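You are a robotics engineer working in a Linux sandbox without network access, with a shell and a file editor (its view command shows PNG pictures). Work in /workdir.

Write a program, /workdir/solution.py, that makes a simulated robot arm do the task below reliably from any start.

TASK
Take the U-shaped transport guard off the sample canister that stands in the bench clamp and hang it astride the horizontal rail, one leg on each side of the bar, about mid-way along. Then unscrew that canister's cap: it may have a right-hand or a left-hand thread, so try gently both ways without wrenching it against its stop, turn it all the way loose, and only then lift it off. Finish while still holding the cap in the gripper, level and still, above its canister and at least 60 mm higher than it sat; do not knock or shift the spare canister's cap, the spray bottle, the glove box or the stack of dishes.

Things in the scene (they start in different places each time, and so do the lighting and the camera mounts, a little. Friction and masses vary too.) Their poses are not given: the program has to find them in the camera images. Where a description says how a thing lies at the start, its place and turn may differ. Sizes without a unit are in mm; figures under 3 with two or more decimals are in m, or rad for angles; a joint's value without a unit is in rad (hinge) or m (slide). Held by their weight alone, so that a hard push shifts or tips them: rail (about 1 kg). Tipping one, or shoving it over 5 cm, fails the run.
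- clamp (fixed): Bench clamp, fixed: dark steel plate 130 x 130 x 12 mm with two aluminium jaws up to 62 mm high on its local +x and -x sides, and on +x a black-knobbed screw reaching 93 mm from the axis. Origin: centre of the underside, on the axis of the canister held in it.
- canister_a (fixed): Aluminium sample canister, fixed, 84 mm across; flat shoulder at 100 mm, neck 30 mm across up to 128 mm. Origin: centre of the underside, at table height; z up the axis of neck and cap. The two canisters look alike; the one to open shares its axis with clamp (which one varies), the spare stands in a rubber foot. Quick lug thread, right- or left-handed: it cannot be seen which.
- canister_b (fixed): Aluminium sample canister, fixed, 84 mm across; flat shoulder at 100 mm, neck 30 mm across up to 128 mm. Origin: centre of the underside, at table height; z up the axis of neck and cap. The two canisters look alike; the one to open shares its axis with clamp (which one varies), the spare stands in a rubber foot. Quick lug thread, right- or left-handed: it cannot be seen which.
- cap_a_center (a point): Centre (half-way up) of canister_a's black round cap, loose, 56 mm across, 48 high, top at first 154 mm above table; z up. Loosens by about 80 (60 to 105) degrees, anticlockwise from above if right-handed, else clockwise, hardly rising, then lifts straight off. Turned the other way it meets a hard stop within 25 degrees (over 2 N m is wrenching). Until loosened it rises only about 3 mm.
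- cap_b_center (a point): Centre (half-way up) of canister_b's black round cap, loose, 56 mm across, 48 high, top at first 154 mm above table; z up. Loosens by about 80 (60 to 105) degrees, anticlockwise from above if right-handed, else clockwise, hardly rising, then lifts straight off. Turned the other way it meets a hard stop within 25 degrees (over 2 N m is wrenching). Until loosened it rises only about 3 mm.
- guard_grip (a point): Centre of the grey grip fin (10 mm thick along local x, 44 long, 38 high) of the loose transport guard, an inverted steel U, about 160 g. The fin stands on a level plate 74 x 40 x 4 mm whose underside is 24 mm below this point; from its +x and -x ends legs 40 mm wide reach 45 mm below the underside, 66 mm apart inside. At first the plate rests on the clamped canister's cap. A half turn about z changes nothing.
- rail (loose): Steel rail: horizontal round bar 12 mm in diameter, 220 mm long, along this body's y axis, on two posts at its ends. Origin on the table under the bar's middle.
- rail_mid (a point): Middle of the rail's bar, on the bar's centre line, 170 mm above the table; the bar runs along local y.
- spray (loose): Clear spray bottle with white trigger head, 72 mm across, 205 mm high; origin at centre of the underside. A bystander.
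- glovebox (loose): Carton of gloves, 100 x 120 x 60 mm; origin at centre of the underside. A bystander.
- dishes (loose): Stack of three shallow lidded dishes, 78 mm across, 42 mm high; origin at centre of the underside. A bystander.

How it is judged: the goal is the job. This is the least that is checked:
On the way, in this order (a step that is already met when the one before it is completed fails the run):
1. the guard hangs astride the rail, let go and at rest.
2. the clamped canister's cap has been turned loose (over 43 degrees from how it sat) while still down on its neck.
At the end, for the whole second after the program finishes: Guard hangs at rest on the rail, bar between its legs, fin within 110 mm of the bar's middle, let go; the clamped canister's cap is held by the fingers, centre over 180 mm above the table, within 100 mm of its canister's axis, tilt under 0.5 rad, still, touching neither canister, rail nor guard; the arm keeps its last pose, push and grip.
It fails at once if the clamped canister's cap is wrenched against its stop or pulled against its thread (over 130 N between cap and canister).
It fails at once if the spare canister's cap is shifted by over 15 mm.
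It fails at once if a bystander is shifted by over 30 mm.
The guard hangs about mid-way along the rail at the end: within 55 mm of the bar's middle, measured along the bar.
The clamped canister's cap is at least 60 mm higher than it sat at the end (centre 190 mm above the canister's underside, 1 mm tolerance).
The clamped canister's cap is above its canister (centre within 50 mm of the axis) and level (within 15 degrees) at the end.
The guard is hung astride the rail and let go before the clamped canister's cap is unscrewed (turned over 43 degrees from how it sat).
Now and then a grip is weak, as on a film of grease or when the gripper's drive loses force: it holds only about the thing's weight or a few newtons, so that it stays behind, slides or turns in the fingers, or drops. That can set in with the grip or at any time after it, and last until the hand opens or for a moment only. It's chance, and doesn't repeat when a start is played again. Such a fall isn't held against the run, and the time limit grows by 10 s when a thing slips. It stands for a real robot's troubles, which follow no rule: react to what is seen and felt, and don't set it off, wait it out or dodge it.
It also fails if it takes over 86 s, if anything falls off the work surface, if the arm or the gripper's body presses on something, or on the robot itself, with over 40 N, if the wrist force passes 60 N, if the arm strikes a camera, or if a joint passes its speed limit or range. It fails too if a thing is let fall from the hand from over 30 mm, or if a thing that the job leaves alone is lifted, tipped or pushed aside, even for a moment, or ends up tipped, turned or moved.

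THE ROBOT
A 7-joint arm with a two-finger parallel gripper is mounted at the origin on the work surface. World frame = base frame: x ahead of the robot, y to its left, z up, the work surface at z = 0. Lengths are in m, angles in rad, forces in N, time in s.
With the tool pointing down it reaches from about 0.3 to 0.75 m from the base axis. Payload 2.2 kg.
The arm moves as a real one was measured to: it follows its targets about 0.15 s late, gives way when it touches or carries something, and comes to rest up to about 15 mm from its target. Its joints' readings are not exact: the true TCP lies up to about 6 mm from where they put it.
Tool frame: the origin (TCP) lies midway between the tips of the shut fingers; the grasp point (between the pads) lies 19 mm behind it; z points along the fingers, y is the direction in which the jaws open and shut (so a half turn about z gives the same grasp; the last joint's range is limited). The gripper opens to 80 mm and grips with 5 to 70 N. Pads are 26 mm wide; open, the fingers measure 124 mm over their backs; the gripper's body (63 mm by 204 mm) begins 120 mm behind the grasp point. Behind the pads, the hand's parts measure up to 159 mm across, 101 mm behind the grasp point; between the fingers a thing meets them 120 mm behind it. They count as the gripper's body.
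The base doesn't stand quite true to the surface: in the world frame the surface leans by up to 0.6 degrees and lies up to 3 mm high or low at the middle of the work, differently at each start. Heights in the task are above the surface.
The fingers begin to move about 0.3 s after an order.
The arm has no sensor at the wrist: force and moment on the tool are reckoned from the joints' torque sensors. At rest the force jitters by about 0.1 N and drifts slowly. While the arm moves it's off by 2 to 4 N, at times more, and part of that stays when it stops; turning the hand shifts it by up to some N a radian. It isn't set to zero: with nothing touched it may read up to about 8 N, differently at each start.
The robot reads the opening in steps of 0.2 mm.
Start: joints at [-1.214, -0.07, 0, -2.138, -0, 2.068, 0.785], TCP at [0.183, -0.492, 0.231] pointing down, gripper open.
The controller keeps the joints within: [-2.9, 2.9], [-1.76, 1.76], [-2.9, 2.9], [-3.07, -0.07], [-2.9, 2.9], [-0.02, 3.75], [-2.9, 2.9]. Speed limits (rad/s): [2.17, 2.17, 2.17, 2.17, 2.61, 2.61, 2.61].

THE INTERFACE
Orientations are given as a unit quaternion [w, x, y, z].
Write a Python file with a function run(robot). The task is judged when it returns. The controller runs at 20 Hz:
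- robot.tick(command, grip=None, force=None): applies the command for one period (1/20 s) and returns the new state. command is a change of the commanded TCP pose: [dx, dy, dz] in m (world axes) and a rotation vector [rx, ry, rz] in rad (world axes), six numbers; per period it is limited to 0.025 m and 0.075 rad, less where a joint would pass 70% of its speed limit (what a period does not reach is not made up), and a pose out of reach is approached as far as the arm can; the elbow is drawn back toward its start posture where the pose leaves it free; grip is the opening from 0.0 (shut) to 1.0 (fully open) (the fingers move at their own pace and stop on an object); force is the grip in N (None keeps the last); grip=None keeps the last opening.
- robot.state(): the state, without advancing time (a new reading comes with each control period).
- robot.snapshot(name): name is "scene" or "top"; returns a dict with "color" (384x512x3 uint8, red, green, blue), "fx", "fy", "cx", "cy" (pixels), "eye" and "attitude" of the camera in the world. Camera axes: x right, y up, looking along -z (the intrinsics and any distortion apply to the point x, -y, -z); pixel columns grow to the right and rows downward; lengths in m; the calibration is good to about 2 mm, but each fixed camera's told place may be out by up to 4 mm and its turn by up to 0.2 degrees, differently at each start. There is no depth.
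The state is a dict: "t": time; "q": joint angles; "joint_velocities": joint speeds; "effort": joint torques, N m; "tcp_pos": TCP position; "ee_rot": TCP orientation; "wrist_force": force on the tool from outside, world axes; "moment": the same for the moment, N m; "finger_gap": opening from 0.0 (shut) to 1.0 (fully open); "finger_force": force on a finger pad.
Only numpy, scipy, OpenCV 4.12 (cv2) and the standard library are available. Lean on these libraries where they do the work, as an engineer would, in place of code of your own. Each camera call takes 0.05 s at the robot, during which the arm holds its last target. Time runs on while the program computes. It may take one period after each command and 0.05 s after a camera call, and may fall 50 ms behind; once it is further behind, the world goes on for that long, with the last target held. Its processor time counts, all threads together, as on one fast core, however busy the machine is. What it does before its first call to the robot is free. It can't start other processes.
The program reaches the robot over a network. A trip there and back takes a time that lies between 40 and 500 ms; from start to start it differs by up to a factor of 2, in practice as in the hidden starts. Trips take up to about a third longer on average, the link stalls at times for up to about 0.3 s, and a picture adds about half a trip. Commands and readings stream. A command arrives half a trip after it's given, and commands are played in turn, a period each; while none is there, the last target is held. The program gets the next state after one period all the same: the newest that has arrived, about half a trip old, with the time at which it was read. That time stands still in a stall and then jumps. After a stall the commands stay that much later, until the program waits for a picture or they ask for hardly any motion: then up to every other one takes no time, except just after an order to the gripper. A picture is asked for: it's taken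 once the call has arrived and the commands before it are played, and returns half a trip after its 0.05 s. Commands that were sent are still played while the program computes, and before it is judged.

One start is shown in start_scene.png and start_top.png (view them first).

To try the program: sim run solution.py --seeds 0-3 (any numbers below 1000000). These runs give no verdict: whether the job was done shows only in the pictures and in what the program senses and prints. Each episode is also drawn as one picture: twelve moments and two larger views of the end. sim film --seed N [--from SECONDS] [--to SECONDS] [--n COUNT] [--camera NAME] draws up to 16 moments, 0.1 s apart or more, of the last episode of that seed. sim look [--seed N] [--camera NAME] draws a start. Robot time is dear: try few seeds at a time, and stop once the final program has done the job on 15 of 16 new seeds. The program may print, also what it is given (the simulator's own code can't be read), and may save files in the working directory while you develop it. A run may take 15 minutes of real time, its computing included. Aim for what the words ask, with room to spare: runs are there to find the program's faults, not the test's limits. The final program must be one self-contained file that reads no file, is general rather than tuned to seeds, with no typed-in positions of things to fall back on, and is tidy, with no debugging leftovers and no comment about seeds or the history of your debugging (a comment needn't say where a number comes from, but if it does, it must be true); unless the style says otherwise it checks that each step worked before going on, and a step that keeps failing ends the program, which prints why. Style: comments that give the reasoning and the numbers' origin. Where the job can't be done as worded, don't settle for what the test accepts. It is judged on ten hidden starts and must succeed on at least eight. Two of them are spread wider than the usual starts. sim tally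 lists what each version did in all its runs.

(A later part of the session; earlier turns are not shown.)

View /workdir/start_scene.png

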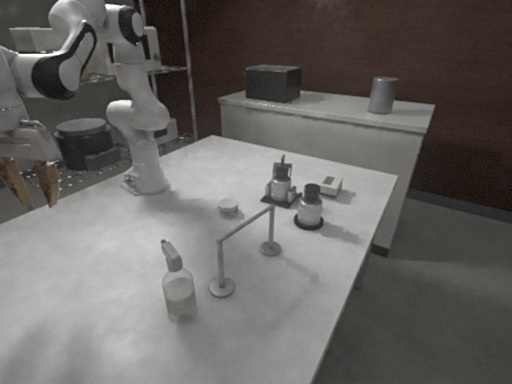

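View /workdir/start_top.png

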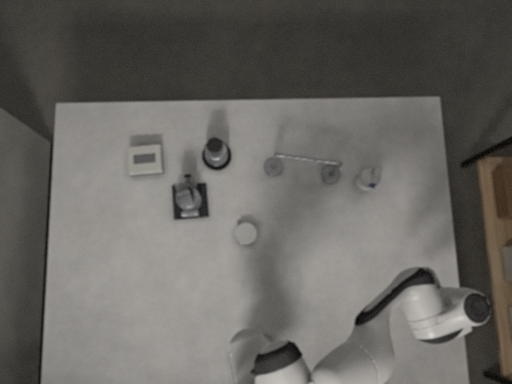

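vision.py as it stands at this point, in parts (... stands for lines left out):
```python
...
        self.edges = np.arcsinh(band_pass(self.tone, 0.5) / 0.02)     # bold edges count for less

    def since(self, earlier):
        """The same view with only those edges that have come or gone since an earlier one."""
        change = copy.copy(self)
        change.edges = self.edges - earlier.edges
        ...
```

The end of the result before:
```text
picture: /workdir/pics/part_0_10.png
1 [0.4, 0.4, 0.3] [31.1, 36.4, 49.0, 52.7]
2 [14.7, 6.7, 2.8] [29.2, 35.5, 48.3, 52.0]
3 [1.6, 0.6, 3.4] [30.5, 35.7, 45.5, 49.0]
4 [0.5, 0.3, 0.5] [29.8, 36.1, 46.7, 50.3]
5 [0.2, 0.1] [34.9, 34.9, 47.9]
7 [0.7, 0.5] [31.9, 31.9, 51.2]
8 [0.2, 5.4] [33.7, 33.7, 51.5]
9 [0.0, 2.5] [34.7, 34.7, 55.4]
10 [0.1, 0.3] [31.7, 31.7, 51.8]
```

View /workdir/pics/part_0_10.png

```bash
cd /workdir; python3 - <<'E'
from t import *
R=[]
for sd,ks in((2,(6,8,9,10)),(3,(6,8,9,10)),(8,(6,7,9,9))):
    L,S=pickle.load(open(f'runs/s{sd}.pkl','rb')); B=[View([S[k][1],S[k+1][1]]) for k in(0,2)]; rail=find_rail(*B)
    R.append(np.hstack([cv2.resize(cv2.getRectSubPix(S[k][1]['color'],(60,60),tuple(B[0].project(rail.position))),(300,300),interpolation=cv2.INTER_CUBIC)[...,::-1] for k in ks]))
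cv2.imwrite('a.png',np.vstack(R))
E
```

View /workdir/a.png

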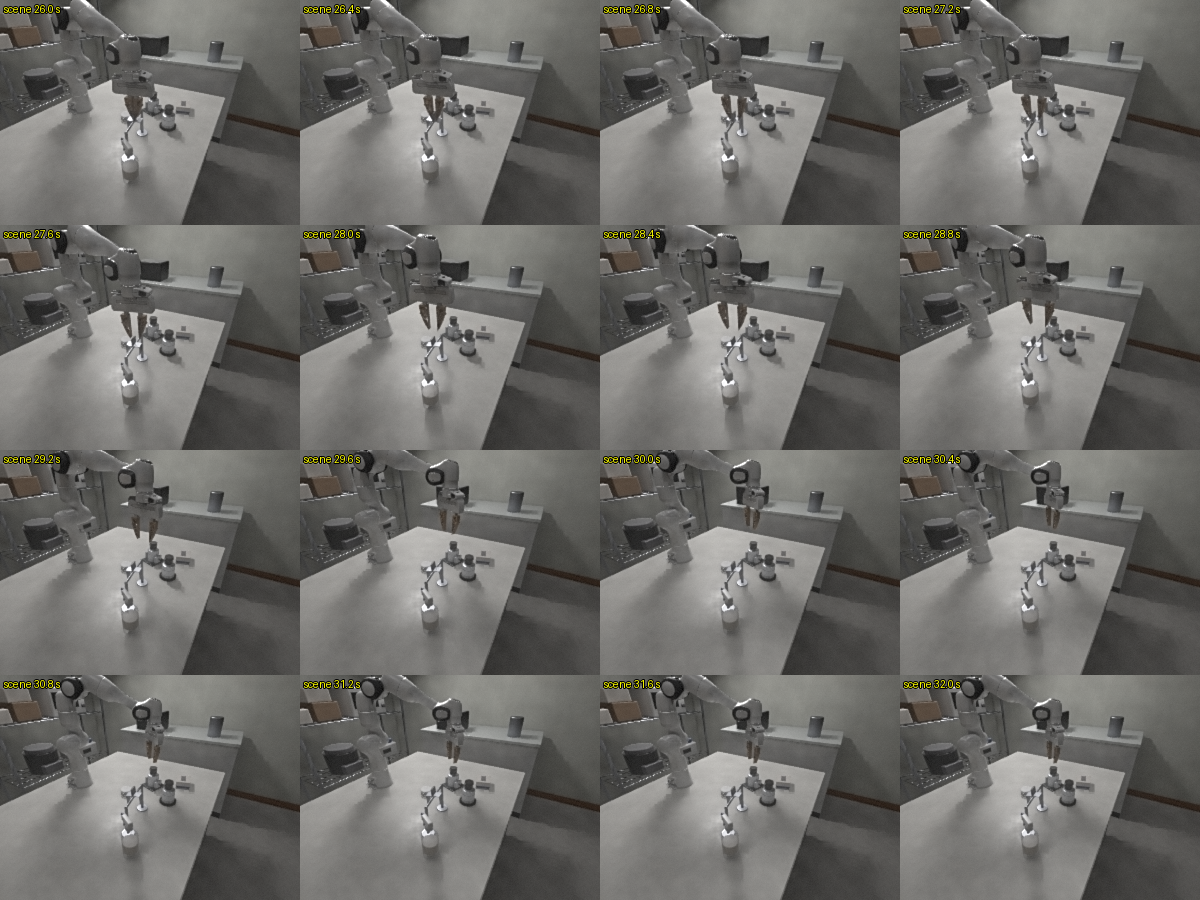

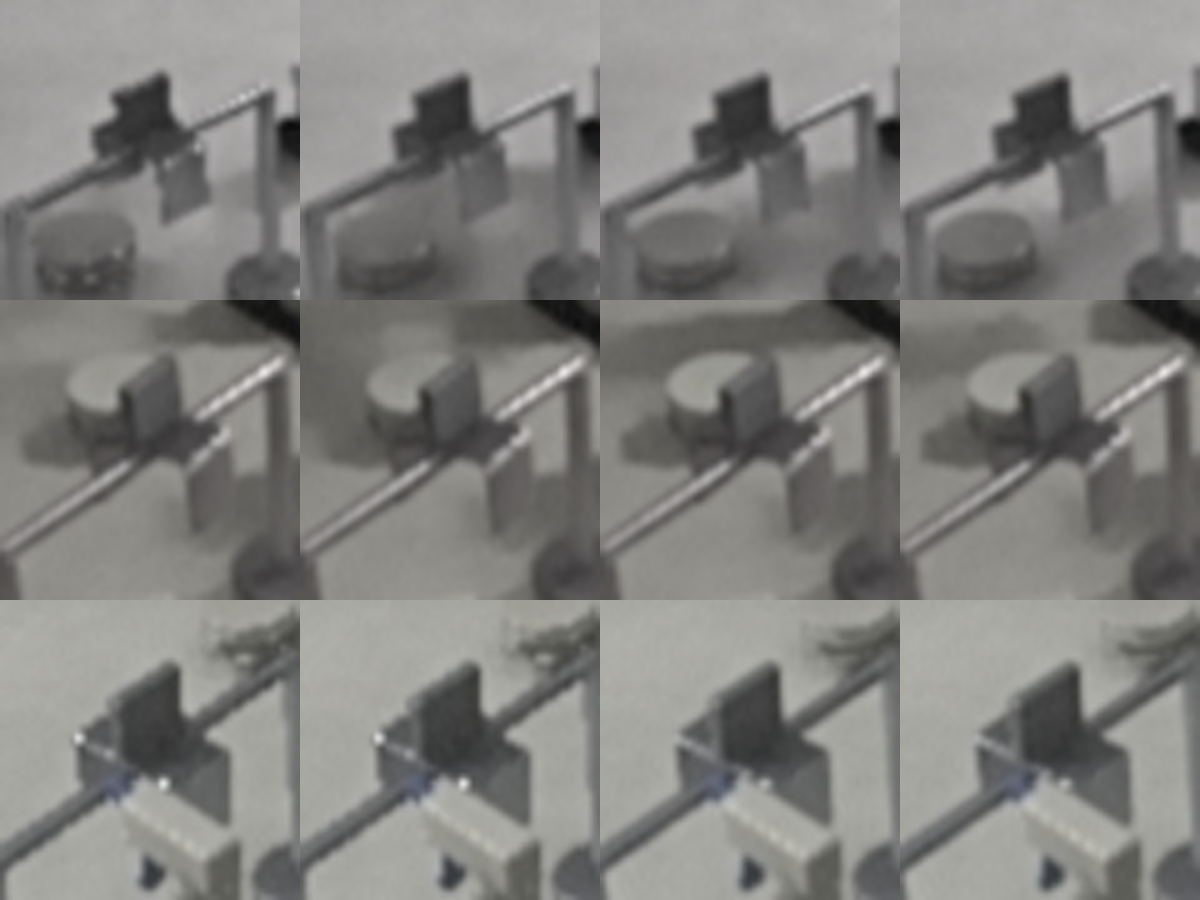

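```bash
cd /workdir; cat > solution.py <<'E'
"""Hangs the transport guard on the rail, then unscrews and lifts the clamped canister's cap.

Things are found by fitting drawings of their shapes to both cameras' pictures. Cameras and
arm disagree by up to a centimetre, so before each fine move the scene camera also measures
the hand (or what it holds), and heights are taken by touch. The thread's hand is found by
feeling for the cap's stops. Units: m, rad, N, s.
"""
import copy
from collections import namedtuple

import cv2
import numpy as np
from scipy.spatial.transform import Rotation as Rot

cv2.setNumThreads(1)

# From the task description.
CAP_RADIUS, CAP_HEIGHT, CAP_TOP = 0.028, 0.048, 0.154
BAR_RADIUS, BAR_HALF, BAR_HEIGHT = 0.006, 0.110, 0.170
FIN_THICKNESS, FIN_LENGTH, FIN_HEIGHT = 0.010, 0.044, 0.038
FIN_CENTRE = 0.024                  # above the underside of the guard's plate
LEG_LENGTH, PLATE_THICKNESS = 0.045, 0.004
FULL_OPENING, PERIOD = 0.080, 0.05
TALLEST_THING = 0.220               # the fin of the guard once it hangs; the bottle is 205 mm

# Not given by the task; read off the camera pictures, as were the clamp's jaws below.
FOOT_RADIUS, FOOT_HEIGHT, POST_RADIUS = 0.035, 0.008, 0.007
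FINGER_SECTIONS = [(0.0, 0.023, 0.006), (0.080, 0.021, 0.038)]     # behind the tip, width, thickness
# Measured on the robot: the fingers make contact about this far ahead of their visible tips.
TIP_OVERHANG = 0.0025

UP = np.array([0.0, 0.0, 1.0])
LEVEL = np.diag([1.0, 1.0, 0.0])


class GiveUp(Exception):
    """A step has failed in a way that the program cannot put right."""


def about_z(angle):
    return Rot.from_rotvec(angle * UP)


def about_y(angle):
    return Rot.from_rotvec([0.0, angle, 0.0])


def bearing(vector):
    return np.arctan2(vector[1], vector[0])


# ================================================================================ shapes
# A facet is an array of corners and stands for a patch of about even brightness. A solid is
# a list of facets, a shape a list of convex solids, and a drawing a list of shapes, of
# which the later ones hide the earlier ones.

CUBE = np.array([(x, y, z) for x in (-1, 1) for y in (-1, 1) for z in (-1, 1)])


def block(corners):
    """A six-sided solid from its eight corners, listed in the order of CUBE."""
    return [np.asarray(corners)[CUBE[:, axis] == side] for axis in range(3) for side in (-1, 1)]


def box(centre, size):
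    return block(centre + CUBE * np.asarray(size) / 2)


def ring(centre, radius, axis=2):
    angles = np.linspace(0, 2 * np.pi, 24, endpoint=False)
    points = np.column_stack([np.cos(angles), np.sin(angles), 0 * angles]) * radius
    return np.roll(points, axis - 2, axis=1) + centre


def rod(start, end, radius, axis=2):
    """A thin cylinder, seen as one patch."""
    return [np.vstack([ring(start, radius, axis), ring(end, radius, axis)])]


def drum(bottom, top, radius, y=0.0):
    """An upright cylinder: its side and its two ends."""
    ends = [ring((0, y, bottom), radius), ring((0, y, top), radius)]
    return [np.vstack(ends)] + ends


def place(shape, position, rotation=Rot.identity()):
    matrix = rotation.as_matrix()
    return [[facet @ matrix.T + position for facet in solid] for solid in shape]


CLAMP_PLATE = [box((0, 0, 0.006), (0.130, 0.130, 0.012))]
CLAMP_JAWS = [box((x, 0, 0.037), (0.014, 0.060, 0.050)) for x in (-0.049, 0.049)]
CANISTER = [drum(0.012, 0.100, 0.042)]
# The cap's origin is the middle of its top, the guard's the middle of its plate's underside.
CAP = [drum(-CAP_HEIGHT, 0.0, CAP_RADIUS)]
GUARD = [box((0.035, 0, -LEG_LENGTH / 2), (0.004, 0.040, LEG_LENGTH)),
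         box((-0.035, 0, -LEG_LENGTH / 2), (0.004, 0.040, LEG_LENGTH)),
         box((0, 0, PLATE_THICKNESS / 2), (0.074, 0.040, PLATE_THICKNESS)),
         box((0, 0, FIN_CENTRE), (FIN_THICKNESS, FIN_LENGTH, FIN_HEIGHT))]
# The rail's origin is the middle of the bar.
RAIL = [[drum(-BAR_HEIGHT, FOOT_HEIGHT - BAR_HEIGHT, FOOT_RADIUS, y) for y in (-BAR_HALF, BAR_HALF)],
        [rod((0, y, FOOT_HEIGHT - BAR_HEIGHT), (0, y, 0), POST_RADIUS) for y in (-BAR_HALF, BAR_HALF)],
        [rod((0, -BAR_HALF - 0.003, 0), (0, BAR_HALF + 0.003, 0), BAR_RADIUS, axis=1)]]

# The ways the guard can rest on the table: its turn and the height of its origin, which
# follow from its sizes, and the width of the fin between level jaws.
Rest = namedtuple("Rest", "rotation height width")
UPRIGHT = Rest(Rot.identity(), LEG_LENGTH, FIN_THICKNESS)
ON_SIDE = Rest(Rot.from_rotvec([np.pi / 2, 0, 0]), 0.021, FIN_THICKNESS)
ON_LEG = Rest(about_y(np.pi / 2), 0.037, FIN_LENGTH)
ON_FIN = Rest(about_y(np.radians(129)), 0.031, FIN_LENGTH)


def rail_drawing(middle, yaw):
    return [place(shape, middle, about_z(yaw)) for shape in RAIL]


def clamp_drawing(cap_top, yaw):
    return [place(shape, cap_top - CAP_TOP * UP, about_z(yaw)) for shape in (CLAMP_PLATE, CLAMP_JAWS + CANISTER)]


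def guard_drawing(origin, rotation, between_legs=()):
    """The guard seen from above its plate."""
    guard = place(GUARD, origin, rotation)
    return [guard[:2] + list(between_legs), guard[2:3], guard[3:]]


def finger_shape(state):
    """The last 80 mm of the two wedge-shaped fingers, where the joints' readings put them."""
    half_gap = state["finger_gap"] * FULL_OPENING / 2
    fingers = [block([(x * width / 2, side * (half_gap + y * thickness), -back)
                      for back, width, thickness in FINGER_SECTIONS for x in (-1, 1) for y in (0, 1)])
               for side in (-1, 1)]
    return place(fingers, state["tcp_pos"], Rot.from_quat(state["ee_rot"], scalar_first=True))


# ================================================================================ seeing

# The part of the table that the arm can reach, in 4 mm cells.
CELL = 0.004
GRID = np.stack(np.meshgrid(np.arange(0.20, 0.84, CELL), np.arange(-0.56, 0.56, CELL), [0.0],
                            indexing="ij"), axis=-1)[:, :, 0]


def band_pass(image, blur):
    """Keeps edges; drops the slow shading of the table and its soft shadows."""
    return cv2.GaussianBlur(image, (0, 0), blur) - cv2.GaussianBlur(image, (9, 9), np.hypot(blur, 1.2))


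class View:
    """One camera's picture, with its geometry."""
    SUBPIXELS = 4

    def __init__(self, shots):
        shot = shots[0]
        self.eye = np.asarray(shot["eye"], float)
        self.axes = Rot.from_quat(shot["attitude"], scalar_first=True).as_matrix() @ np.diag([1.0, -1, -1])
        self.focal = np.array([shot["fx"], shot["fy"]])
        self.centre = np.array([shot["cx"], shot["cy"]])
        self.colour = np.mean([s["color"] for s in shots], axis=0, dtype=np.float32)
        grey = self.colour.mean(axis=2)
        # Glints on the metal are clipped and bold edges are compressed, so that the
        # many faint edges of a thing count for more than one strong edge beside it.
        table = np.median(self.on_plane(grey, 0.0))
        self.tone = np.log(np.minimum(grey / table, 1.25) + 0.25)
        self.edges = np.arcsinh(band_pass(self.tone, 0.5) / 0.02)

    def since(self, earlier):
        """The same view with only those edges that have come or gone since an earlier one."""
        change = copy.copy(self)
        change.edges = self.edges - earlier.edges
        return change

    def with_colour(self):
        """Grey edges plus those in the colour of the brown fingers, for `match`."""
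        brown = (self.colour[..., 0] - self.colour[..., 2]) / (self.colour.sum(axis=2) + 30)
        return [self.edges, np.arcsinh(band_pass(brown, 0.5) / 0.004)]

    def project(self, points):
        local = (np.asarray(points) - self.eye) @ self.axes
        return local[..., :2] / local[..., 2:] * self.focal + self.centre

    def ray(self, pixel):
        ray = self.axes @ np.append((pixel - self.centre) / self.focal, 1.0)
        return ray / np.linalg.norm(ray)

    def at_height(self, pixel, z):
        ray = self.ray(pixel)
        return self.eye + ray * (z - self.eye[2]) / ray[2]

    def displacement(self, point, shift):
        """The step square to the line of sight that moves a point's image by `shift` pixels."""
        return self.eye + self.ray(self.project(point) + shift) * np.linalg.norm(point - self.eye) - point

    def sample(self, image, points):
        """The image's values where a 2-D array of world points falls on it."""
        pixels = self.project(points).astype(np.float32)
        return cv2.remap(image, pixels, None, cv2.INTER_LINEAR, borderMode=cv2.BORDER_REPLICATE)

    def on_plane(self, image, z):
        return self.sample(image, GRID + z * UP)

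    def far_to_near(self, shape):
        return sorted(shape, key=lambda solid: -np.linalg.norm(np.vstack(solid).mean(axis=0) - self.eye))

    def render(self, drawing):
        """How much of each pixel each facet covers, in a window around the drawing."""
        outlines = []
        for shape in drawing:
            for solid in self.far_to_near(shape):
                inside = np.vstack(solid).mean(axis=0)
                for facet in solid:
                    middle = facet.mean(axis=0)
                    if (middle - inside) @ (self.eye - middle) > -1e-9:     # it faces the camera
                        outlines.append(self.project(facet))
        corners = np.vstack(outlines)
        origin = np.floor(corners.min(axis=0)).astype(int) - 5
        width, height = np.ceil(corners.max(axis=0)).astype(int) + 6 - origin
        n, count = self.SUBPIXELS, len(outlines)
        labels = np.zeros((height * n, width * n), np.uint8)
        for label, outline in enumerate(outlines, 1):
            fine = np.round(((outline - origin + 0.5) * n - 0.5) * 16).astype(np.int32)
            cv2.fillConvexPoly(labels, cv2.convexHull(fine), label, shift=4)
        rows, cols = np.nonzero(labels)
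        cells = ((rows // n) * width + cols // n) * count + labels[rows, cols] - 1
        cover = np.bincount(cells, minlength=height * width * count).reshape(height, width, count)
        return cover.astype(np.float32) / n ** 2, origin

    def match(self, drawing, reach, channels=None):
        """Slides a drawing up to `reach` pixels over the picture; returns (score, shift).

        The metal mirrors its surroundings, so no facet's brightness is assumed: the score
        is the edge energy explained when each facet takes the brightness that fits best.
        """
        cover, origin = self.render(drawing)
        basis = band_pass(cover, 0.9).reshape(cover.shape)
        rows, cols = np.nonzero(np.abs(basis).max(axis=2) > 0.02)
        basis = basis[rows, cols]
        gram = basis.T @ basis + 0.05 * np.eye(basis.shape[1])      # the ridge keeps slivers quiet
        basis = (basis @ np.linalg.inv(np.linalg.cholesky(gram)).T).astype(np.float32)
        steps = np.arange(-reach - 1, reach + 2)
        width = self.edges.shape[1]
        pixels = (rows + origin[1]) * width + cols + origin[0]
        shifted = (steps[:, None] * width + steps).reshape(-1, 1) + pixels
        fit = np.hstack([edges.take(shifted, mode="clip") @ basis for edges in channels or [self.edges]])
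        fit = fit.reshape(len(steps), len(steps), -1)
        row, col = np.unravel_index((fit[1:-1, 1:-1] ** 2).sum(axis=2).argmax(), (2 * reach + 1,) * 2)
        # The correlations are smooth, so they can be interpolated to an eighth of a pixel.
        near = np.mgrid[-6:7, -6:7].astype(np.float32) / 8
        rows, cols = near[0] + int(row) + 1, near[1] + int(col) + 1
        score = sum(cv2.remap(fit[..., k], cols, rows, cv2.INTER_CUBIC, borderMode=cv2.BORDER_REPLICATE) ** 2
                    for k in range(fit.shape[2]))
        best = np.unravel_index(score.argmax(), score.shape)
        return float(score[best]), np.array([cols[best], rows[best]]) + steps[0]

    def evidence(self, drawing, reach):
        """The match's score per length of outline, so that it does not depend on distance."""
        outline = band_pass(self.render(drawing)[0].sum(axis=2), 0.9)
        return self.match(drawing, reach)[0] / float((outline ** 2).sum())

    def shows_something(self, points):
        """Which points fall on a thing, or a sharp shadow, rather than on the bare table."""
        marked = cv2.morphologyEx((abs(self.edges) > 0.7).astype(np.uint8), cv2.MORPH_CLOSE, np.ones((11, 11)))
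        return self.sample(marked, points[None])[0] > 0


class Sighting:
    """A point of known height, with a yaw, as the scene camera and the top camera see it."""

    def __init__(self, views, pixels, height, yaw):
        self.rays = [(view.eye, view.ray(pixel)) for view, pixel in zip(views, pixels)]
        self.seen = [view.at_height(pixel, height) for view, pixel in zip(views, pixels)]
        self.height, self.yaw = height, yaw
        self.position = self.locate()

    def locate(self, hand_shift=None, height=None, height_error=0.003):
        """Least-squares position in the arm's coordinates.

        With the cameras' and the arm's stated errors a ray is good to some 4 mm. Once it is
        known how far off the scene camera sees the hand, that ray is good to about 1 mm.
        """
        rows = [UP / height_error]
        values = [(self.height if height is None else height) / height_error]
        corrections = [(0.0, 0.004) if hand_shift is None else (hand_shift, 0.001), (0.0, 0.0045)]
        for (eye, ray), (shift, error) in zip(self.rays, corrections):
            across = (np.eye(3) - np.outer(ray, ray)) / error
            rows += list(across)
            values += list(across @ (eye - shift))
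        return np.linalg.lstsq(np.array(rows), np.array(values), rcond=None)[0]

    def views_agree(self):
        """The stated errors of the cameras and the table add up to under 30 mm."""
        return np.linalg.norm(self.seen[0] - self.seen[1]) < 0.030


def fit_pose(views, drawing_at, origin, yaws, reach):
    """Returns (score, yaw, the origin's pixel in each view) of the best drawing_at(origin, yaw).

    Each view slides on its own, since each camera has its own mounting error.
    """
    def matches(yaw):
        return [view.match(drawing_at(origin, yaw), reach) for view in views]

    scores = np.array([sum(score for score, _ in matches(yaw)) for yaw in yaws])
    best = scores.argmax()
    yaw = yaws[best]
    if 0 < best < len(yaws) - 1:        # the top of the parabola through the best three
        before, peak, after = scores[best - 1:best + 2]
        yaw += (yaws[1] - yaws[0]) * (after - before) / (2 * (2 * peak - before - after) + 1e-9)
    return scores[best], yaw, [view.project(origin) + shift for view, (_, shift) in zip(views, matches(yaw))]


def grid_peak(maps):
    """The index of the map that holds the highest value, where on GRID that is, and the value."""
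    maps = np.array(maps)
    index, row, col = np.unravel_index(maps.argmax(), maps.shape)
    return index, GRID[row, col], maps[index, row, col]


def spot_clamp(top):
    """The clamp's plate is the one dark 130 mm square; the spare's foot is round and smaller."""
    plane = top.on_plane(top.tone, 0.012)
    x, y = np.mgrid[-28:29, -28:29] * CELL
    yaws = np.radians(np.arange(-45, 45, 9))
    maps = []
    for yaw in yaws:
        square = np.maximum(abs(x * np.cos(yaw) + y * np.sin(yaw)), abs(y * np.cos(yaw) - x * np.sin(yaw)))
        corners = (square < 0.063) & (np.hypot(x, y) > 0.060)
        around = (square > 0.068) & (square < 0.080)
        kernel = around / around.sum() - corners / corners.sum()
        maps.append(cv2.filter2D(plane, -1, kernel.astype(np.float32), borderType=cv2.BORDER_REPLICATE))
    index, spot, _ = grid_peak(maps)
    return spot, yaws[index]


def spot_rail(scene, top):
    """Looks for a thin line at the bar's height in both views, with a post and a foot at each end.

    Only the direction of edges is used: the steel may be lighter or darker than the table.
    """
    def edges_across(view, z):
        plane = view.on_plane(cv2.GaussianBlur(view.tone, (0, 0), 0.6), z)
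        gradient = np.array([cv2.Sobel(plane, -1, 0, 1), cv2.Sobel(plane, -1, 1, 0)]) / 8
        gx, gy = gradient / (np.hypot(*gradient) + 0.01)
        return lambda a: abs(gx * np.cos(a) + gy * np.sin(a)) - abs(gy * np.cos(a) - gx * np.sin(a))

    def moved(image, offset):
        matrix = np.array([[1, 0, -offset[1] / CELL], [0, 1, -offset[0] / CELL]])
        return cv2.warpAffine(image, matrix, image.shape[::-1])

    def tolerant(image):
        return np.maximum(cv2.dilate(image, np.ones((3, 3))), 0.01)     # the cameras differ by a cell or so

    rim = edges_across(top, FOOT_HEIGHT)
    foot = np.mean([moved(rim(bearing(point)), point) for point in ring(0.0, FOOT_RADIUS)], axis=0)
    dx, dy = abs(cv2.Sobel(scene.tone, -1, 1, 0) / 8), abs(cv2.Sobel(scene.tone, -1, 0, 1) / 8)
    upright = cv2.blur((dx - dy) / (np.hypot(dx, dy) + 0.02), (5, 1))
    post = np.mean([scene.on_plane(upright, z) for z in np.arange(0.02, 0.165, 0.015)], axis=0)
    end = np.sqrt(tolerant(foot) * tolerant(post))

    bars = [edges_across(view, BAR_HEIGHT) for view in (scene, top)]
    yaws = np.radians(np.arange(-90, 90, 4))
    maps = []
    for yaw in yaws:
        half = about_z(yaw).apply([0, BAR_HALF, 0])
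        bar = cv2.blur(bars[0](yaw) + bars[1](yaw), (5, 5)) / 2
        along = np.mean([moved(bar, share * half) for share in np.linspace(-0.8, 0.8, 9)], axis=0)
        maps.append(moved(end, half) + moved(end, -half) + along)
    index, spot, _ = grid_peak(maps)
    return spot, yaws[index]


def find_canister(views):
    """The top of the clamped canister's cap, with the yaw of the guard on it, and the clamp's yaw."""
    top = views[1]
    spot, yaw = spot_clamp(top)
    # The square plate leaves open on which two sides the jaws stand.
    _, clamp_yaw, (pixel,) = max(
        (fit_pose([top], clamp_drawing, spot + CAP_TOP * UP, yaw + turn + np.radians([-8, -4, 0, 4, 8]), 3)
         for turn in (0, np.pi / 2)), key=lambda fit: fit[0])
    return find_guard_on_cap(views, top.at_height(pixel, CAP_TOP), clamp_yaw), clamp_yaw


def find_guard_on_cap(views, cap_top, clamp_yaw):
    def drawing_at(origin, yaw):
        return clamp_drawing(origin, clamp_yaw) + guard_drawing(origin, about_z(yaw), place(CAP, origin))

    _, yaw, pixels = fit_pose(views, drawing_at, cap_top, np.radians(np.arange(-96, 97, 8)), 5)
    return Sighting(views, pixels, CAP_TOP, yaw)


def guard_is_on_cap(scene, guard, clamp_yaw):
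    """Whether the picture is explained better with the guard than with the bare cap."""
    origin = guard.seen[0]
    clamp, cap = clamp_drawing(origin, clamp_yaw), place(CAP, origin)
    guarded = scene.match(clamp + guard_drawing(origin, about_z(guard.yaw), cap), 1)[0]
    return guarded > 1.15 * scene.match(clamp + [cap], 3)[0]


def find_rail(views):
    spot, yaw = spot_rail(*views)
    _, yaw, pixels = fit_pose(views, rail_drawing, spot + BAR_HEIGHT * UP, yaw + np.radians(np.arange(-6, 7, 2)), 6)
    return Sighting(views, pixels, BAR_HEIGHT, yaw)


def find_hanging_guard(changes, rail):
    """How far from the bar's middle a guard has appeared astride it; None if none has."""
    def evidence(along, tilt):
        rotation = about_z(rail.yaw) * about_y(tilt)
        offset = rotation.apply([0, along, BAR_RADIUS])
        return np.array([view.evidence(guard_drawing(middle + offset, rotation), 2)
                         for view, middle in zip(changes, rail.seen)])

    along = max(np.arange(-0.09, 0.091, 0.01), key=lambda along: np.prod(evidence(along, 0.0) + 10))
    scene, _ = max((evidence(along, tilt) for tilt in np.radians(np.arange(-40, 41, 10))), key=sum)
    # In trials a hanging guard scored over 100, and a bare rail or a guard hooked by one leg under 50.
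    return along if scene > 55 else None


def find_fallen_guard(changes):
    """The guard lying on the table, and how it rests."""
    strength = [cv2.blur(np.maximum(view.on_plane(abs(view.edges), 0.025) - 0.3, 0), (17, 17)) for view in changes]
    _, spot, _ = grid_peak([strength[0] * strength[1]])

    def fit(rest):
        def drawing_at(origin, yaw):
            return [place(GUARD, origin, about_z(yaw) * rest.rotation)]
        return *fit_pose(changes, drawing_at, spot + rest.height * UP, np.radians(np.arange(-189, 190, 9)), 10), rest

    _, yaw, pixels, rest = max(map(fit, (UPRIGHT, ON_SIDE, ON_LEG, ON_FIN)), key=lambda found: found[0])
    return Sighting(changes, pixels, rest.height, yaw), rest


# ================================================================================ moving

# A carried guard reaches up to 67 mm below the TCP; the rail is 176 mm high.
TRAVEL_HEIGHT = 0.280
WRIST_LENGTH = 0.32         # from the TCP back to the wrist's joints, roughly


def tool_rotation(yaw, pitch=0.0):
    """The tool pointing down, with level jaws, leaned by `pitch` about the jaws' axis."""
    return about_z(yaw) * Rot.from_rotvec([np.pi, 0, 0]) * about_y(pitch)


def wrist_position(position, yaw, pitch):
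    return position - WRIST_LENGTH * tool_rotation(yaw, pitch).apply(UP)


def last_joint(position, yaw, pitch=0.0):
    """The last joint's angle, roughly; it is pi/4 at the start, where yaw equals bearing."""
    return np.pi / 4 + bearing(wrist_position(position, yaw, pitch)) - yaw


def easiest_yaw(position, yaw):
    """Of yaws a half turn apart, the one that keeps the last joint nearest its middle."""
    return yaw + np.pi * np.round(last_joint(position, yaw) / np.pi)


class Arm:
    """Steers the measured pose to a goal (position, yaw, pitch).

    Friction leaves the arm some 10 mm off its target, to a side that depends on how it came.
    So a trim is integrated from the measured error and added to what is sent.
    """
    GAIN = 2.0      # 1/s; stable with a wide margin at the loop's delay of about 0.3 s

    def __init__(self, robot):
        self.robot = robot
        self.state = robot.state()
        self.fresh = True           # False while the link stalls and the state is an old one
        jaws = self.rotation.apply([0, 1, 0])
        self.goal, self.yaw, self.pitch = self.position.copy(), np.arctan2(jaws[0], -jaws[1]), 0.0
        self.trim, self.twist = np.zeros(3), np.zeros(3)
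        self.sent = self.position.copy(), self.rotation
        self.held_width = self.held_force = 0.0

    @property
    def position(self):
        return np.asarray(self.state["tcp_pos"])

    @property
    def rotation(self):
        return Rot.from_quat(self.state["ee_rot"], scalar_first=True)

    @property
    def gap(self):
        return self.state["finger_gap"] * FULL_OPENING

    @property
    def support(self):
        """The upward force on the tool. It has an offset, so only its changes mean anything."""
        return self.state["wrist_force"][2]

    def is_empty(self):
        """The pads give 2 to 3 mm under the grip; any more and the thing is gone."""
        return self.gap < self.held_width - 0.006

    def is_loose(self):
        return self.is_empty() or self.state["finger_force"] < 0.7 * self.held_force

    def is_still(self):
        return self.fresh and np.abs(self.state["joint_velocities"]).max() < 0.02

    def step(self, servo=None, **grip):
        """One period. `servo` is a matrix that picks the directions in which to trim."""
        rotation = tool_rotation(self.yaw, self.pitch)
        if servo is not None and self.fresh:
            error = np.clip(servo @ (self.goal - self.position), -0.01, 0.01)
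            turn = (rotation * self.rotation.inv()).as_rotvec()
            # The limits keep the trim from building up a hard push against something.
            self.trim = np.clip(self.trim + self.GAIN * PERIOD * error, -0.025, 0.025)
            self.twist = np.clip(self.twist + self.GAIN * PERIOD * turn, -0.06, 0.06)
        position, rotation = self.goal + self.trim, Rot.from_rotvec(self.twist) * rotation
        command = np.concatenate([position - self.sent[0], (rotation * self.sent[1].inv()).as_rotvec()])
        self.sent = position, rotation
        before = self.state["t"]
        self.state = self.robot.tick(command, **grip)
        self.fresh = self.state["t"] > before

    def wait(self, seconds, until=lambda: False, servo=None):
        end = self.state["t"] + seconds
        while self.state["t"] < end and not until():
            self.step(servo)

    def come_to_rest(self):
        self.wait(0.25)
        self.wait(1.0, self.is_still)

    def settle(self, tolerance):
        self.wait(0.3)
        self.wait(1.5, lambda: np.linalg.norm(self.goal - self.position) < tolerance and self.is_still(), np.eye(3))

    def stay_here(self):
        """Takes the measured position for the goal, without changing what is sent."""
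        self.trim += self.goal - self.position
        self.goal = self.position.copy()

    def move(self, goal, yaw=None, pitch=None, speed=0.35, servo=None, abort=lambda: False):
        """A smooth straight move, at under 1.1 rad/s and about 1 m/s^2. False if aborted."""
        start = np.array([*self.goal, self.yaw, self.pitch])
        change = np.array([*goal, self.yaw if yaw is None else yaw, self.pitch if pitch is None else pitch]) - start
        distance, angle = np.linalg.norm(change[:3]), np.linalg.norm(change[3:])
        seconds = max(np.pi / 2 * distance / speed, np.pi / 2 * angle / 1.1, 2.2 * np.sqrt(distance), 0.1)
        for phase in np.linspace(0, np.pi, int(np.ceil(seconds / PERIOD)) + 1)[1:]:
            pose = start + change * (1 - np.cos(phase)) / 2
            self.goal, self.yaw, self.pitch = pose[:3], pose[3], pose[4]
            self.step(servo)
            if abort():
                return False
        return True

    def rise(self, speed=0.2, **how):
        return self.move([*self.goal[:2], TRAVEL_HEIGHT], speed=speed, servo=LEVEL, **how)

    def travel(self, goal, yaw, pitch=0.0, **how):
        """Up, across above everything, and down."""
        self.rise()
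        return self.move([*goal[:2], TRAVEL_HEIGHT], yaw, pitch, **how) and self.move(goal, **how)

    def descend(self, floor, slow_below=-np.inf, abort=lambda: False):
        """Lowers the hand until something bears it (True) or it is at `floor` (False).

        The arm gives about 1 mm per N, so at 18 mm/s the delay adds only some 4 N.
        """
        heights, forces = [self.position[2]], [self.support]
        while self.goal[2] > floor and not abort():
            if self.fresh:
                speed = np.clip(0.018 + 2.5 * (self.goal[2] - slow_below), 0.018, 0.05)
                self.goal = self.goal - speed * PERIOD * UP
            self.step(LEVEL)
            if not self.fresh:
                continue
            heights.append(self.position[2])
            forces.append(self.support)
            # The reading wanders by 2 to 4 N, so it is compared with that a little higher
            # up, and a small rise counts only if the hand has stopped as well.
            free = [force for height, force in zip(heights, forces) if height > heights[-1] + 0.0015]
            push = forces[-1] - np.median(free[-10:] or forces[0])
            if push > 10 or (push > 4 and len(heights) > 3 and heights[-4] - heights[-1] < 0.0015):
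                self.goal = self.goal + 0.005 * UP      # takes off most of the push
                self.wait(0.25)
                self.stay_here()
                return True
        return False

    def set_opening(self, opening, force=None):
        """Orders the fingers and waits until they have stopped."""
        self.step(grip=min(opening / FULL_OPENING, 1.0), force=force)
        self.wait(0.45)             # they start 0.3 s late
        for _ in range(15):
            gap = self.gap
            self.wait(0.12)
            if abs(self.gap - gap) < 0.0005:
                break

    def grasp(self, width, force):
        """Closes on a thing of known width. A grip that feels weak is taken afresh."""
        self.held_width, self.held_force = width, force
        for _ in range(3):
            self.set_opening(0.0, force)
            if self.is_empty() or self.gap > width + 0.006:
                return False
            if not self.is_loose():
                return True
            self.report("the grip is weak; gripping again")
            self.set_opening(width + 0.020)
        return False

    def look(self, camera="scene", frames=1):
        return View([self.robot.snapshot(camera) for _ in range(frames)])

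    def look_both(self, frames=1):
        return [self.look(camera, frames) for camera in ("scene", "top")]

    def hand_shift(self):
        """How far from the joints' readings the scene camera sees the empty fingers."""
        self.come_to_rest()
        view = self.look()
        _, shift = view.match([finger_shape(self.state)], 5, view.with_colour())
        return view.displacement(self.position, shift)

    def held_shift(self, origin, drawing_at):
        """The same for a held thing that should be at `origin`, but may have slid down."""
        view = self.look()
        channels = view.with_colour()
        far, near = view.far_to_near(finger_shape(self.state))
        places = [origin - slide * UP for slide in np.arange(-0.006, 0.034, 0.003)]
        fits = [view.match([[far], *drawing_at(spot), [near]], 6, channels) for spot in places]
        best = np.argmax([score for score, _ in fits])
        return view.displacement(origin, view.project(places[best]) + fits[best][1] - view.project(origin))

    def report(self, text):
        print(f"{self.state['t']:5.1f} s  {text}")


# ================================================================================ the job

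GUARD_FORCE = 40.0
# With friction of about 1 the pads slip on the cap at 2 * 20 N * 28 mm = 1.1 N m, well
# under the 2 N m that count as wrenching.
CAP_FORCE = 20.0
CAP_GRIP_DEPTH = 0.034      # puts the pads on the cap and leaves the tips 20 mm over the shoulder
CAP_LIFT = 0.085            # 60 mm are asked for
TURN_SPEED = 0.27           # rad/s
# The tight stop is within 25 degrees and the cap is loose after 60 at the least.
TIGHT_STOP_WITHIN = np.radians(45)

# How the guard sits in the hand: its pose in the tool's frame, and the tool's yaw against
# the rail and its pitch when the guard is upright and astride.
Hold = namedtuple("Hold", "origin rotation yaw pitch")


class Job:
    def __init__(self, robot):
        self.arm = arm = Arm(robot)
        self.home = arm.goal.copy(), arm.yaw
        for _ in range(3):
            self.first_views = arm.look_both(frames=2)
            self.canister, self.clamp_yaw = find_canister(self.first_views)
            self.rail = find_rail(self.first_views)
            if self.canister.views_agree() and self.rail.views_agree():
                break
        else:
            raise GiveUp("the two cameras do not agree on where the clamp and the rail are")
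        self.table = 0.0        # the table's height as the arm reads it; set by touch
        arm.report(f"canister at {self.canister.position[:2].round(3)}, rail at {self.rail.position[:2].round(3)}")

    # ---------------------------------------------------------------------------- guard

    def move_guard(self):
        """Ends with the guard seen hanging still on the rail, and the hand above the cap."""
        guard, rest = self.canister, UPRIGHT
        for _ in range(4):
            hold = self.take_upright_guard(guard) if rest is UPRIGHT else self.take_lying_guard(guard, rest)
            if hold and self.hang_guard(hold):
                self.go_to_cap()
                if self.guard_hangs(self.arm.look_both()):
                    return
            self.arm.report("the guard is neither in the hand nor on the rail; looking for it")
            views = self.look_from_home()
            if self.guard_hangs(views):
                self.go_to_cap()
                return
            guard, rest = self.find_lost_guard(views)
        raise GiveUp("the guard could not be hung in four tries")

    def take_upright_guard(self, guard):
        """Sets the fingertips down on the plate, which fixes the height, and grips the fin."""
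        arm = self.arm
        tips = PLATE_THICKNESS + TIP_OVERHANG
        opening = 0.044         # 17 mm clear of the fin, yet both tips land on the plate
        arm.step(grip=opening / FULL_OPENING)
        arm.travel(guard.position + 0.070 * UP, easiest_yaw(guard.position, guard.yaw + np.pi / 2))
        target = guard.locate(arm.hand_shift()) + tips * UP
        arm.move(target + 0.055 * UP)
        arm.settle(0.003)
        if not arm.descend(target[2] - 0.030, target[2] + 0.006) or arm.position[2] > target[2] + 0.018:
            return None
        self.table = arm.position[2] - tips - guard.height
        yaw = np.pi / 2
        return self.lift_guard(FIN_THICKNESS, Hold(tips * UP, tool_rotation(yaw).inv(), yaw, 0.0))

    def take_lying_guard(self, guard, rest):
        """Grips the level fin with the tool leaning, so that leaning the other way rights the guard."""
        arm = self.arm
        rotation = about_z(guard.yaw) * rest.rotation
        fin = rotation.apply(UP)
        offset = 0.022 * fin - 0.005 * UP       # the tips reach just past the fin's middle
        yaw = easiest_yaw(guard.position, bearing(fin))
        sense = -np.sign(about_z(yaw).apply([1, 0, 0]) @ fin)
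        opening = min(rest.width + 0.034, FULL_OPENING)
        for lean in np.radians([45, 35, 25]):
            if self.hand_fits(guard.position + offset, yaw, sense * lean, opening):
                break
        else:
            raise GiveUp("the fallen guard lies where the hand cannot get at it without knocking something")
        arm.step(grip=opening / FULL_OPENING)
        arm.travel(guard.position + offset + 0.060 * UP, yaw, sense * lean, speed=0.25)
        target = guard.locate(arm.hand_shift(), rest.height + self.table) + offset
        arm.move(target + 0.045 * UP)
        arm.settle(0.002)
        if arm.descend(target[2], target[2] + 0.010) and arm.position[2] > target[2] + 0.008:
            return None
        arm.settle(0.002)
        to_tool = tool_rotation(yaw, sense * lean).inv()
        hold = Hold(to_tool.apply(-offset), to_tool * rotation,
                    np.pi / 2 if rest is ON_SIDE else 0.0, sense * (lean - np.pi / 2))
        return self.lift_guard(rest.width, hold)

    def hand_fits(self, position, yaw, pitch, opening):
        """Whether the leaning hand can come straight down to a pose.

        A point counts as taken if both of the first pictures show something there.
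        """
        # Distance behind the tips, and half sizes with 10 mm to spare: fingers, body, wrist.
        sections = ([(back, 0.022, opening / 2 + 0.017 + 0.4 * back) for back in np.arange(0.02, 0.13, 0.02)]
                    + [(back, 0.042, 0.112) for back in np.arange(0.13, 0.23, 0.02)]
                    + [(back, 0.065, 0.065) for back in np.arange(0.23, 0.39, 0.02)])
        hand = position + tool_rotation(yaw, pitch).apply(
            [(x * half_x, y * half_y, -back) for back, half_x, half_y in sections
             for x in np.linspace(-1, 1, 5) for y in np.linspace(-1, 1, 15)])
        swept = np.vstack([hand + height * UP for height in np.arange(0, TALLEST_THING, 0.015)])
        swept = swept[swept[:, 2] < TALLEST_THING]
        taken = np.logical_and(*[view.shows_something(swept) for view in self.first_views])
        reach = np.hypot(*wrist_position(position, yaw, pitch)[:2])
        self.arm.report(f"DEBUG fits {taken.sum()} {reach:.2f}")
        return taken.sum() < 10 and 0.28 < reach < 0.70

    def lift_guard(self, width, hold):
        """Grips and lifts. If the grip weakens early on, sets the guard back and grips again."""
        arm = self.arm
        start = arm.position[2]
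        for _ in range(3):
            if not arm.grasp(width, GUARD_FORCE):
                return None
            # Up to 20 mm the legs are still well down over the cap, so the way back is sure.
            if arm.rise(0.10, abort=lambda: arm.is_loose() and arm.position[2] < start + 0.020):
                return None if arm.is_empty() else hold
            arm.report("the guard is slipping; setting it back")
            arm.move([*arm.goal[:2], arm.position[2]])
            arm.descend(start - 0.015, start + 0.030)
            arm.set_opening(width + 0.034)
            arm.descend(start - 0.015 * (hold.pitch == 0), start + 0.006)
        return None

    def hang_guard(self, hold):
        """Lowers the guard until its plate bears on the bar, centred, and lets go."""
        arm, rail = self.arm, self.rail

        def awkwardness(yaw):
            reach = np.hypot(*wrist_position(rail.position, yaw, hold.pitch)[:2])
            joint = abs(last_joint(rail.position, yaw, hold.pitch))
            return joint + 10 * abs(reach - 0.5) + 100 * (joint > 2.5)

        yaw = min(rail.yaw + hold.yaw + np.pi * np.arange(-2, 3), key=awkwardness)
        # From the bar's centre line to the TCP, once the guard hangs.
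        offset = BAR_RADIUS * UP - tool_rotation(yaw, hold.pitch).apply(hold.origin)
        above = [*(rail.position + offset)[:2], TRAVEL_HEIGHT]
        if not arm.travel(above, yaw, hold.pitch, speed=0.28, abort=arm.is_empty):
            return False
        arm.come_to_rest()
        shift = arm.held_shift(arm.position + arm.rotation.apply(hold.origin),
                               lambda origin: guard_drawing(origin, arm.rotation * hold.rotation))
        # The guard may have slid in the fingers, so until it touches the height is not trusted.
        target = rail.locate(shift, BAR_HEIGHT + self.table, 0.005) + offset
        arm.move(target + 0.065 * UP)       # the legs are still 20 mm over the bar
        arm.settle(0.003)
        for _ in range(3):
            if not arm.descend(target[2] - 0.030, target[2] + 0.008, arm.is_empty):
                return False
            if arm.position[2] > target[2] + 0.035:
                raise GiveUp("a leg of the guard, not its plate, has come down on something")
            target = rail.locate(shift, arm.position[2] - offset[2], 0.001) + offset
            miss = (target - arm.position) @ about_z(rail.yaw).apply([1, 0, 0])
            arm.report(f"the guard rests on the bar, {1000 * miss:.1f} mm off its centre")
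            if abs(miss) < 0.004:           # any more and it would hang badly askew
                break
            arm.move(arm.goal + 0.018 * UP)
            arm.move(target + 0.018 * UP)
            arm.settle(0.002)
        else:
            raise GiveUp("the guard could not be centred on the bar")
        arm.set_opening(arm.held_width + 0.034)
        arm.rise(0.15)
        return True

    def guard_hangs(self, views):
        """Whether the guard is seen astride the rail; if so, waits until it is at rest."""
        arm, rail = self.arm, self.rail
        along = find_hanging_guard([now.since(then) for now, then in zip(views, self.first_views)], rail)
        if along is None:
            return False
        if abs(along) > 0.05:
            raise GiveUp("the guard has fallen astride the rail far from its middle")
        rotation = about_z(rail.yaw)
        drawing = guard_drawing(rail.seen[0] + rotation.apply([0, along, BAR_RADIUS]), rotation)
        earlier = views[0]
        for _ in range(20):
            now = arm.look()
            if now.since(earlier).evidence(drawing, 2) < 5:     # noise alone gives under 1
                arm.report(f"the guard hangs still, {1000 * abs(along):.0f} mm from the bar's middle")
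                return True
            earlier = now
            arm.wait(0.15)
        raise GiveUp("the guard does not come to rest on the rail")

    def look_from_home(self):
        """At its start pose the arm hides nothing and casts the shadows of the first pictures."""
        self.arm.set_opening(self.arm.held_width + 0.034)
        self.arm.travel(*self.home, speed=0.45)
        self.arm.come_to_rest()
        return self.arm.look_both(frames=2)

    def find_lost_guard(self, views):
        guard = find_guard_on_cap(views, self.canister.seen[1], self.clamp_yaw)
        if guard_is_on_cap(views[0], guard, self.clamp_yaw):
            return guard, UPRIGHT
        guard, rest = find_fallen_guard([now.since(then) for now, then in zip(views, self.first_views)])
        if not guard.views_agree():
            raise GiveUp("the guard has fallen and is not to be seen lying on the table")
        if rest is ON_FIN:
            raise GiveUp("the guard has fallen upside down, and one grasp cannot right it")
        self.rail = find_rail(views)        # the falling guard may have nudged it
        self.arm.report(f"the guard lies on the table at {guard.position[:2].round(3)}")
        return guard, rest

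    # ---------------------------------------------------------------------------- cap

    def go_to_cap(self):
        """Brings the open hand above the cap, and measures it there."""
        arm, canister = self.arm, self.canister
        # The scene camera is least sure along its line of sight. Jaws that close along that
        # line centre themselves, so they are turned to it as far as is possible while the
        # last joint keeps 140 degrees of travel either way.
        yaw = easiest_yaw(canister.position, bearing(canister.rays[0][1]) + np.pi / 2)
        joint = last_joint(canister.position, yaw)
        self.cap_yaw = yaw + joint - np.clip(joint, -0.25, 0.25)
        arm.step(grip=1.0)
        arm.travel([*canister.position[:2], CAP_TOP + self.table + 0.050], self.cap_yaw)
        self.cap_shift = arm.hand_shift()
        self.cap_top = canister.locate(self.cap_shift, CAP_TOP + self.table, 0.002)

    def take_cap(self):
        """Comes down round the cap and grips it. If a tip lands on it, tries a little to each side."""
        arm = self.arm
        jaws = tool_rotation(self.cap_yaw).apply([0, 1, 0])
        for aside in (0.0, 0.008, -0.008):
            arm.move(self.cap_top + aside * jaws + 0.020 * UP, self.cap_yaw)
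            arm.settle(0.003)
            if not arm.descend(self.cap_top[2] - CAP_GRIP_DEPTH):
                arm.settle(0.002)
                return self.grip_cap()
            arm.move(arm.goal + 0.020 * UP)
        raise GiveUp("the fingers keep landing on top of the cap")

    def grip_cap(self):
        arm = self.arm
        before = arm.position
        if not arm.grasp(2 * CAP_RADIUS, CAP_FORCE):
            raise GiveUp("no firm grip on the cap")
        # Closing has pulled the hand onto the cap's axis; the target follows, to ease the side load.
        pulled = LEVEL @ (arm.position - before)
        arm.goal = arm.goal + pulled
        arm.report(f"holding the cap; the hand was {1000 * np.linalg.norm(pulled):.1f} mm off its axis DEBUG {arm.rotation.inv().apply(pulled).round(4)}")

    def regrip_cap(self):
        """Lets go, winds the wrist back to its middle and grips again."""
        self.arm.set_opening(FULL_OPENING)
        self.arm.move(self.arm.goal, self.cap_yaw)
        self.arm.settle(0.002)
        self.grip_cap()

    def turn_cap(self, direction):
        """Turns the cap (+1 is anticlockwise). Returns the angle, and whether a stop ended it.

        The torque reading wanders by up to 0.5 N m, so it only gives the cue to halt, as does
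        a slowing joint. What decides is how far the halted joint stays behind its target,
        which has next to no noise: about 0.03 rad for each N m.
        """
        arm = self.arm

        def angle():
            return -direction * arm.state["q"][6]

        def halted_lag():
            arm.wait(0.55)
            return direction * arm.yaw - angle()

        def at_limit():
            return angle() > 2.72       # the joint's range ends at 2.9

        def turn_until_cue():
            torques = [-direction * arm.state["moment"][2]]
            while not (at_limit() or arm.is_loose()):
                if arm.fresh:           # never run ahead of a stalled link
                    arm.yaw += direction * TURN_SPEED * PERIOD
                arm.step()
                if arm.fresh:
                    torques.append(-direction * arm.state["moment"][2])
                    speed = -direction * arm.state["joint_velocities"][6]
                    if (torques[-1] - np.median(torques[-30:-5] or torques[0]) > 0.35
                            or (len(torques) > 12 and speed < 0.8 * TURN_SPEED)):
                        return

        start = angle()
        arm.move(arm.goal, arm.yaw + direction * 0.05)
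        free_lag = halted_lag()         # that of friction alone
        for _ in range(12):
            turn_until_cue()
            failed = at_limit() or arm.is_loose()
            arm.yaw -= direction * 0.025        # the target runs some 0.07 rad ahead of the joint
            load = halted_lag() - free_lag
            arm.report(f"DEBUG {np.degrees(angle() - start):.1f} load {load:.4f}")
            stopped = load > 0.010
            if stopped or failed:
                break
        turned = angle() - start
        if stopped:
            arm.move(arm.goal, arm.yaw - direction * (load + 0.10))     # well clear of the stop
        arm.report(f"turned {direction * np.degrees(turned):+.0f} degrees, " + ("to a stop" if stopped else "but slipping"))
        return turned, stopped

    def lift_cap(self):
        """Returns "off" if the cap is held high enough, else "fast" or "slipped"."""
        arm = self.arm
        arm.come_to_rest()
        arm.stay_here()
        seat, rest = arm.goal.copy(), arm.support

        def is_fast():
            return rest - arm.support > 16      # a loose cap comes off with about 8 N

        def trouble():
            return is_fast() or arm.is_loose()

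        # Slowly while the cap is on its 22 mm of neck.
        if not (arm.move(seat + 0.035 * UP, speed=0.035, servo=LEVEL, abort=trouble)
                and arm.move(seat + CAP_LIFT * UP, speed=0.10, servo=LEVEL, abort=trouble)):
            if is_fast():
                arm.move(seat)
                return "fast"
            return "slipped"
        arm.come_to_rest()
        lift = arm.position[2] - seat[2]
        shift = arm.held_shift(arm.position + (self.cap_top[2] - seat[2]) * UP, lambda top: [place(CAP, top)])
        # A slide shows foreshortened, as the camera looks down.
        slide = (self.cap_shift - shift)[2] / (1 - self.canister.rays[0][1][2] ** 2)
        arm.step()
        arm.report(f"the cap is up by {1000 * (lift - slide):.0f} mm DEBUG slide {slide:.4f}")
        return "off" if lift - slide > 0.065 and not arm.is_loose() else "slipped"

    def retake_cap(self, axis):
        """Sets a slipping cap back on its neck, checks that it is there and takes it again."""
        arm = self.arm
        arm.report("the cap has slipped; taking it again")
        arm.goal = np.array([*axis[:2], arm.goal[2]])
        if not arm.is_empty():
            arm.move([*axis[:2], arm.position[2]])
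            arm.settle(0.002)
            arm.descend(axis[2] - 0.010, axis[2] + 0.045, arm.is_empty)
        arm.set_opening(FULL_OPENING)
        self.cap_top[:2] = axis[:2]
        arm.move(self.cap_top + 0.060 * UP, speed=0.15, servo=LEVEL)
        arm.move(arm.goal, self.cap_yaw)
        arm.come_to_rest()
        if not self.cap_is_on(arm.look()):
            raise GiveUp("the cap has fallen off its canister")
        self.take_cap()

    def cap_is_on(self, scene):
        """Whether the cap's place above the neck is much darker than the canister below it."""
        cap_top = self.canister.seen[0]
        facing = -LEVEL @ self.canister.rays[0][1]
        facing /= np.linalg.norm(facing)
        side = np.cross(UP, facing)
        patch = np.array([[cap_top + CAP_RADIUS * facing + a * side - b * UP for a in np.linspace(-0.02, 0.02, 9)]
                          for b in np.linspace(0.004, 0.020, 5)])
        value = np.median(scene.sample(scene.tone, patch))
        self.arm.report(f"DEBUG cap tone {value:.2f}")
        return value < -0.15

    def open_canister(self):
        """Turns the cap to the stop at the loose end of its thread, and lifts it off."""
        arm = self.arm
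        self.take_cap()
        direction, travel, loose = 1, 0.0, False
        for _ in range(10):
            if not loose:
                turned, stopped = self.turn_cap(direction)
                travel += turned
                if not stopped:
                    self.regrip_cap()
                    continue
                if travel < TIGHT_STOP_WITHIN:
                    direction, travel = -direction, 0.0
                    continue
            axis = arm.position
            outcome = self.lift_cap()
            if outcome == "off":
                return
            loose = outcome == "slipped"
            if loose:
                self.retake_cap(axis)
            else:
                # Slipping fingers can make the tight stop look far away. With the count
                # cleared, meeting that stop again reverses the direction.
                arm.report("the cap is still fast")
                travel = 0.0
        raise GiveUp("the cap did not come off in ten tries")


def run(robot):
    try:
        job = Job(robot)
        job.move_guard()
        job.open_canister()
        job.arm.report("done: the guard is on the rail and the cap is held above its canister")
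    except GiveUp as reason:
        print(f"Giving up: {reason}.")
E
sed -i 's/^cat vision.py control.py > solution.py; //' go.sh
cp vision.py vision_old.py
cat > t11.py <<'E'
from solution import *
import pickle
for sd in [20,21,22,23,24,25,5,6,7,8,9,10]:
    L,S=pickle.load(open(f'runs/s{sd}.pkl','rb')); B=[View([S[k][1],S[k+1][1]]) for k in(0,2)]; rail=find_rail(B); c,cy=find_canister(B)
    N=[View([S[k][1],S[k+1][1]]) for k in(-4,-2)] if sd>=20 else [View([S[k][1]]) for k in(7,8)]
    C=[n.since(b) for n,b in zip(N,B)]
    def ratio(V):
        g=find_guard_on_cap(V,c.seen[1],cy); o=g.seen[0]; cl,cap=clamp_drawing(o,cy),place(CAP,o)
        return round(V[0].match(cl+guard_drawing(o,about_z(g.yaw),cap),1)[0]/V[0].match(cl+[cap],3)[0],2)
    j=Job.__new__(Job); j.canister=c; j.first_views=B; j.arm=type('A',(),dict(report=lambda s,t:print('   ',t)))()
    print(sd,find_hanging_guard(C,rail),ratio(B),ratio(N) if sd>=20 else '',c.views_agree(),rail.views_agree()); j.cap_is_on(N[0])
    if sd<20: j.cap_is_on(View([S[-1][1]]))
    if sd>=20:
        g,r=find_fallen_guard(C); print('   ',r[1:],g.position,np.degrees(g.yaw),g.views_agree())
        fin=(about_z(g.yaw)*r.rotation).apply(UP); yaw=easiest_yaw(g.position,bearing(fin)); s=-np.sign(about_z(yaw).apply([1,0,0])@fin)
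        for l in(45,35,25): j.hand_fits(g.position+.022*fin-.005*UP,yaw,s*np.radians(l),r.width+.034)
E
OPENBLAS_NUM_THREADS=1 python3 t11.py
```

```text
20 None 1.56 0.76 True True
    DEBUG cap tone -0.48
    (0.037, 0.044) [0.28732848 0.1294832  0.03663092] 118.1780064025662 True
    DEBUG fits 4 0.39
    DEBUG fits 2 0.36
    DEBUG fits 2 0.34
21 None 1.68 0.92 True True
    DEBUG cap tone -0.58
    (0.037, 0.044) [ 0.47967435 -0.07176877  0.03652887] -164.6037626485951 True
    DEBUG fits 0 0.28
    DEBUG fits 0 0.31
    DEBUG fits 0 0.35
22 None 1.99 0.73 True True
    DEBUG cap tone -0.43
    (0.021, 0.01) [0.51601855 0.00426946 0.02031214] -126.42884927815307 True
    DEBUG fits 961 0.35
    DEBUG fits 715 0.37
    DEBUG fits 453 0.40
23 None 1.44 0.83 True True
    DEBUG cap tone -0.44
    (0.021, 0.01) [ 0.46663714 -0.14175547  0.02780727] -189.0 False
    DEBUG fits 1196 0.52
    DEBUG fits 742 0.50
    DEBUG fits 495 0.49
24 None 1.56 0.84 True True
    DEBUG cap tone -0.65
    (0.037, 0.044) [0.42205151 0.10429579 0.03512331] -4.4597961057893105 True
    DEBUG fits 842 0.67
    DEBUG fits 633 0.63
    DEBUG fits 382 0.59
25 None 1.68 0.9 True True
    DEBUG cap tone -0.53
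    (0.021, 0.01) [ 0.34416579 -0.10785715  0.02002232] 117.79738967156588 True
    DEBUG fits 2174 0.56
    DEBUG fits 1966 0.53
    DEBUG fits 2126 0.48
5 -4.163336342344337e-17 1.53  True True
    DEBUG cap tone -0.64
    DEBUG cap tone -0.15
6 -4.163336342344337e-17 2.05  True True
    DEBUG cap tone -0.46
    DEBUG cap tone -0.29
7 -4.163336342344337e-17 1.36  True True
    DEBUG cap tone -0.47
    DEBUG cap tone -0.12
8 -4.163336342344337e-17 1.47  True True
    DEBUG cap tone -0.50
    DEBUG cap tone -0.00
9 0.009999999999999953 1.93  True True
    DEBUG cap tone -0.68
    DEBUG cap tone -0.05
10 -4.163336342344337e-17 1.72  True True
    DEBUG cap tone -0.31
    DEBUG cap tone 0.34
```

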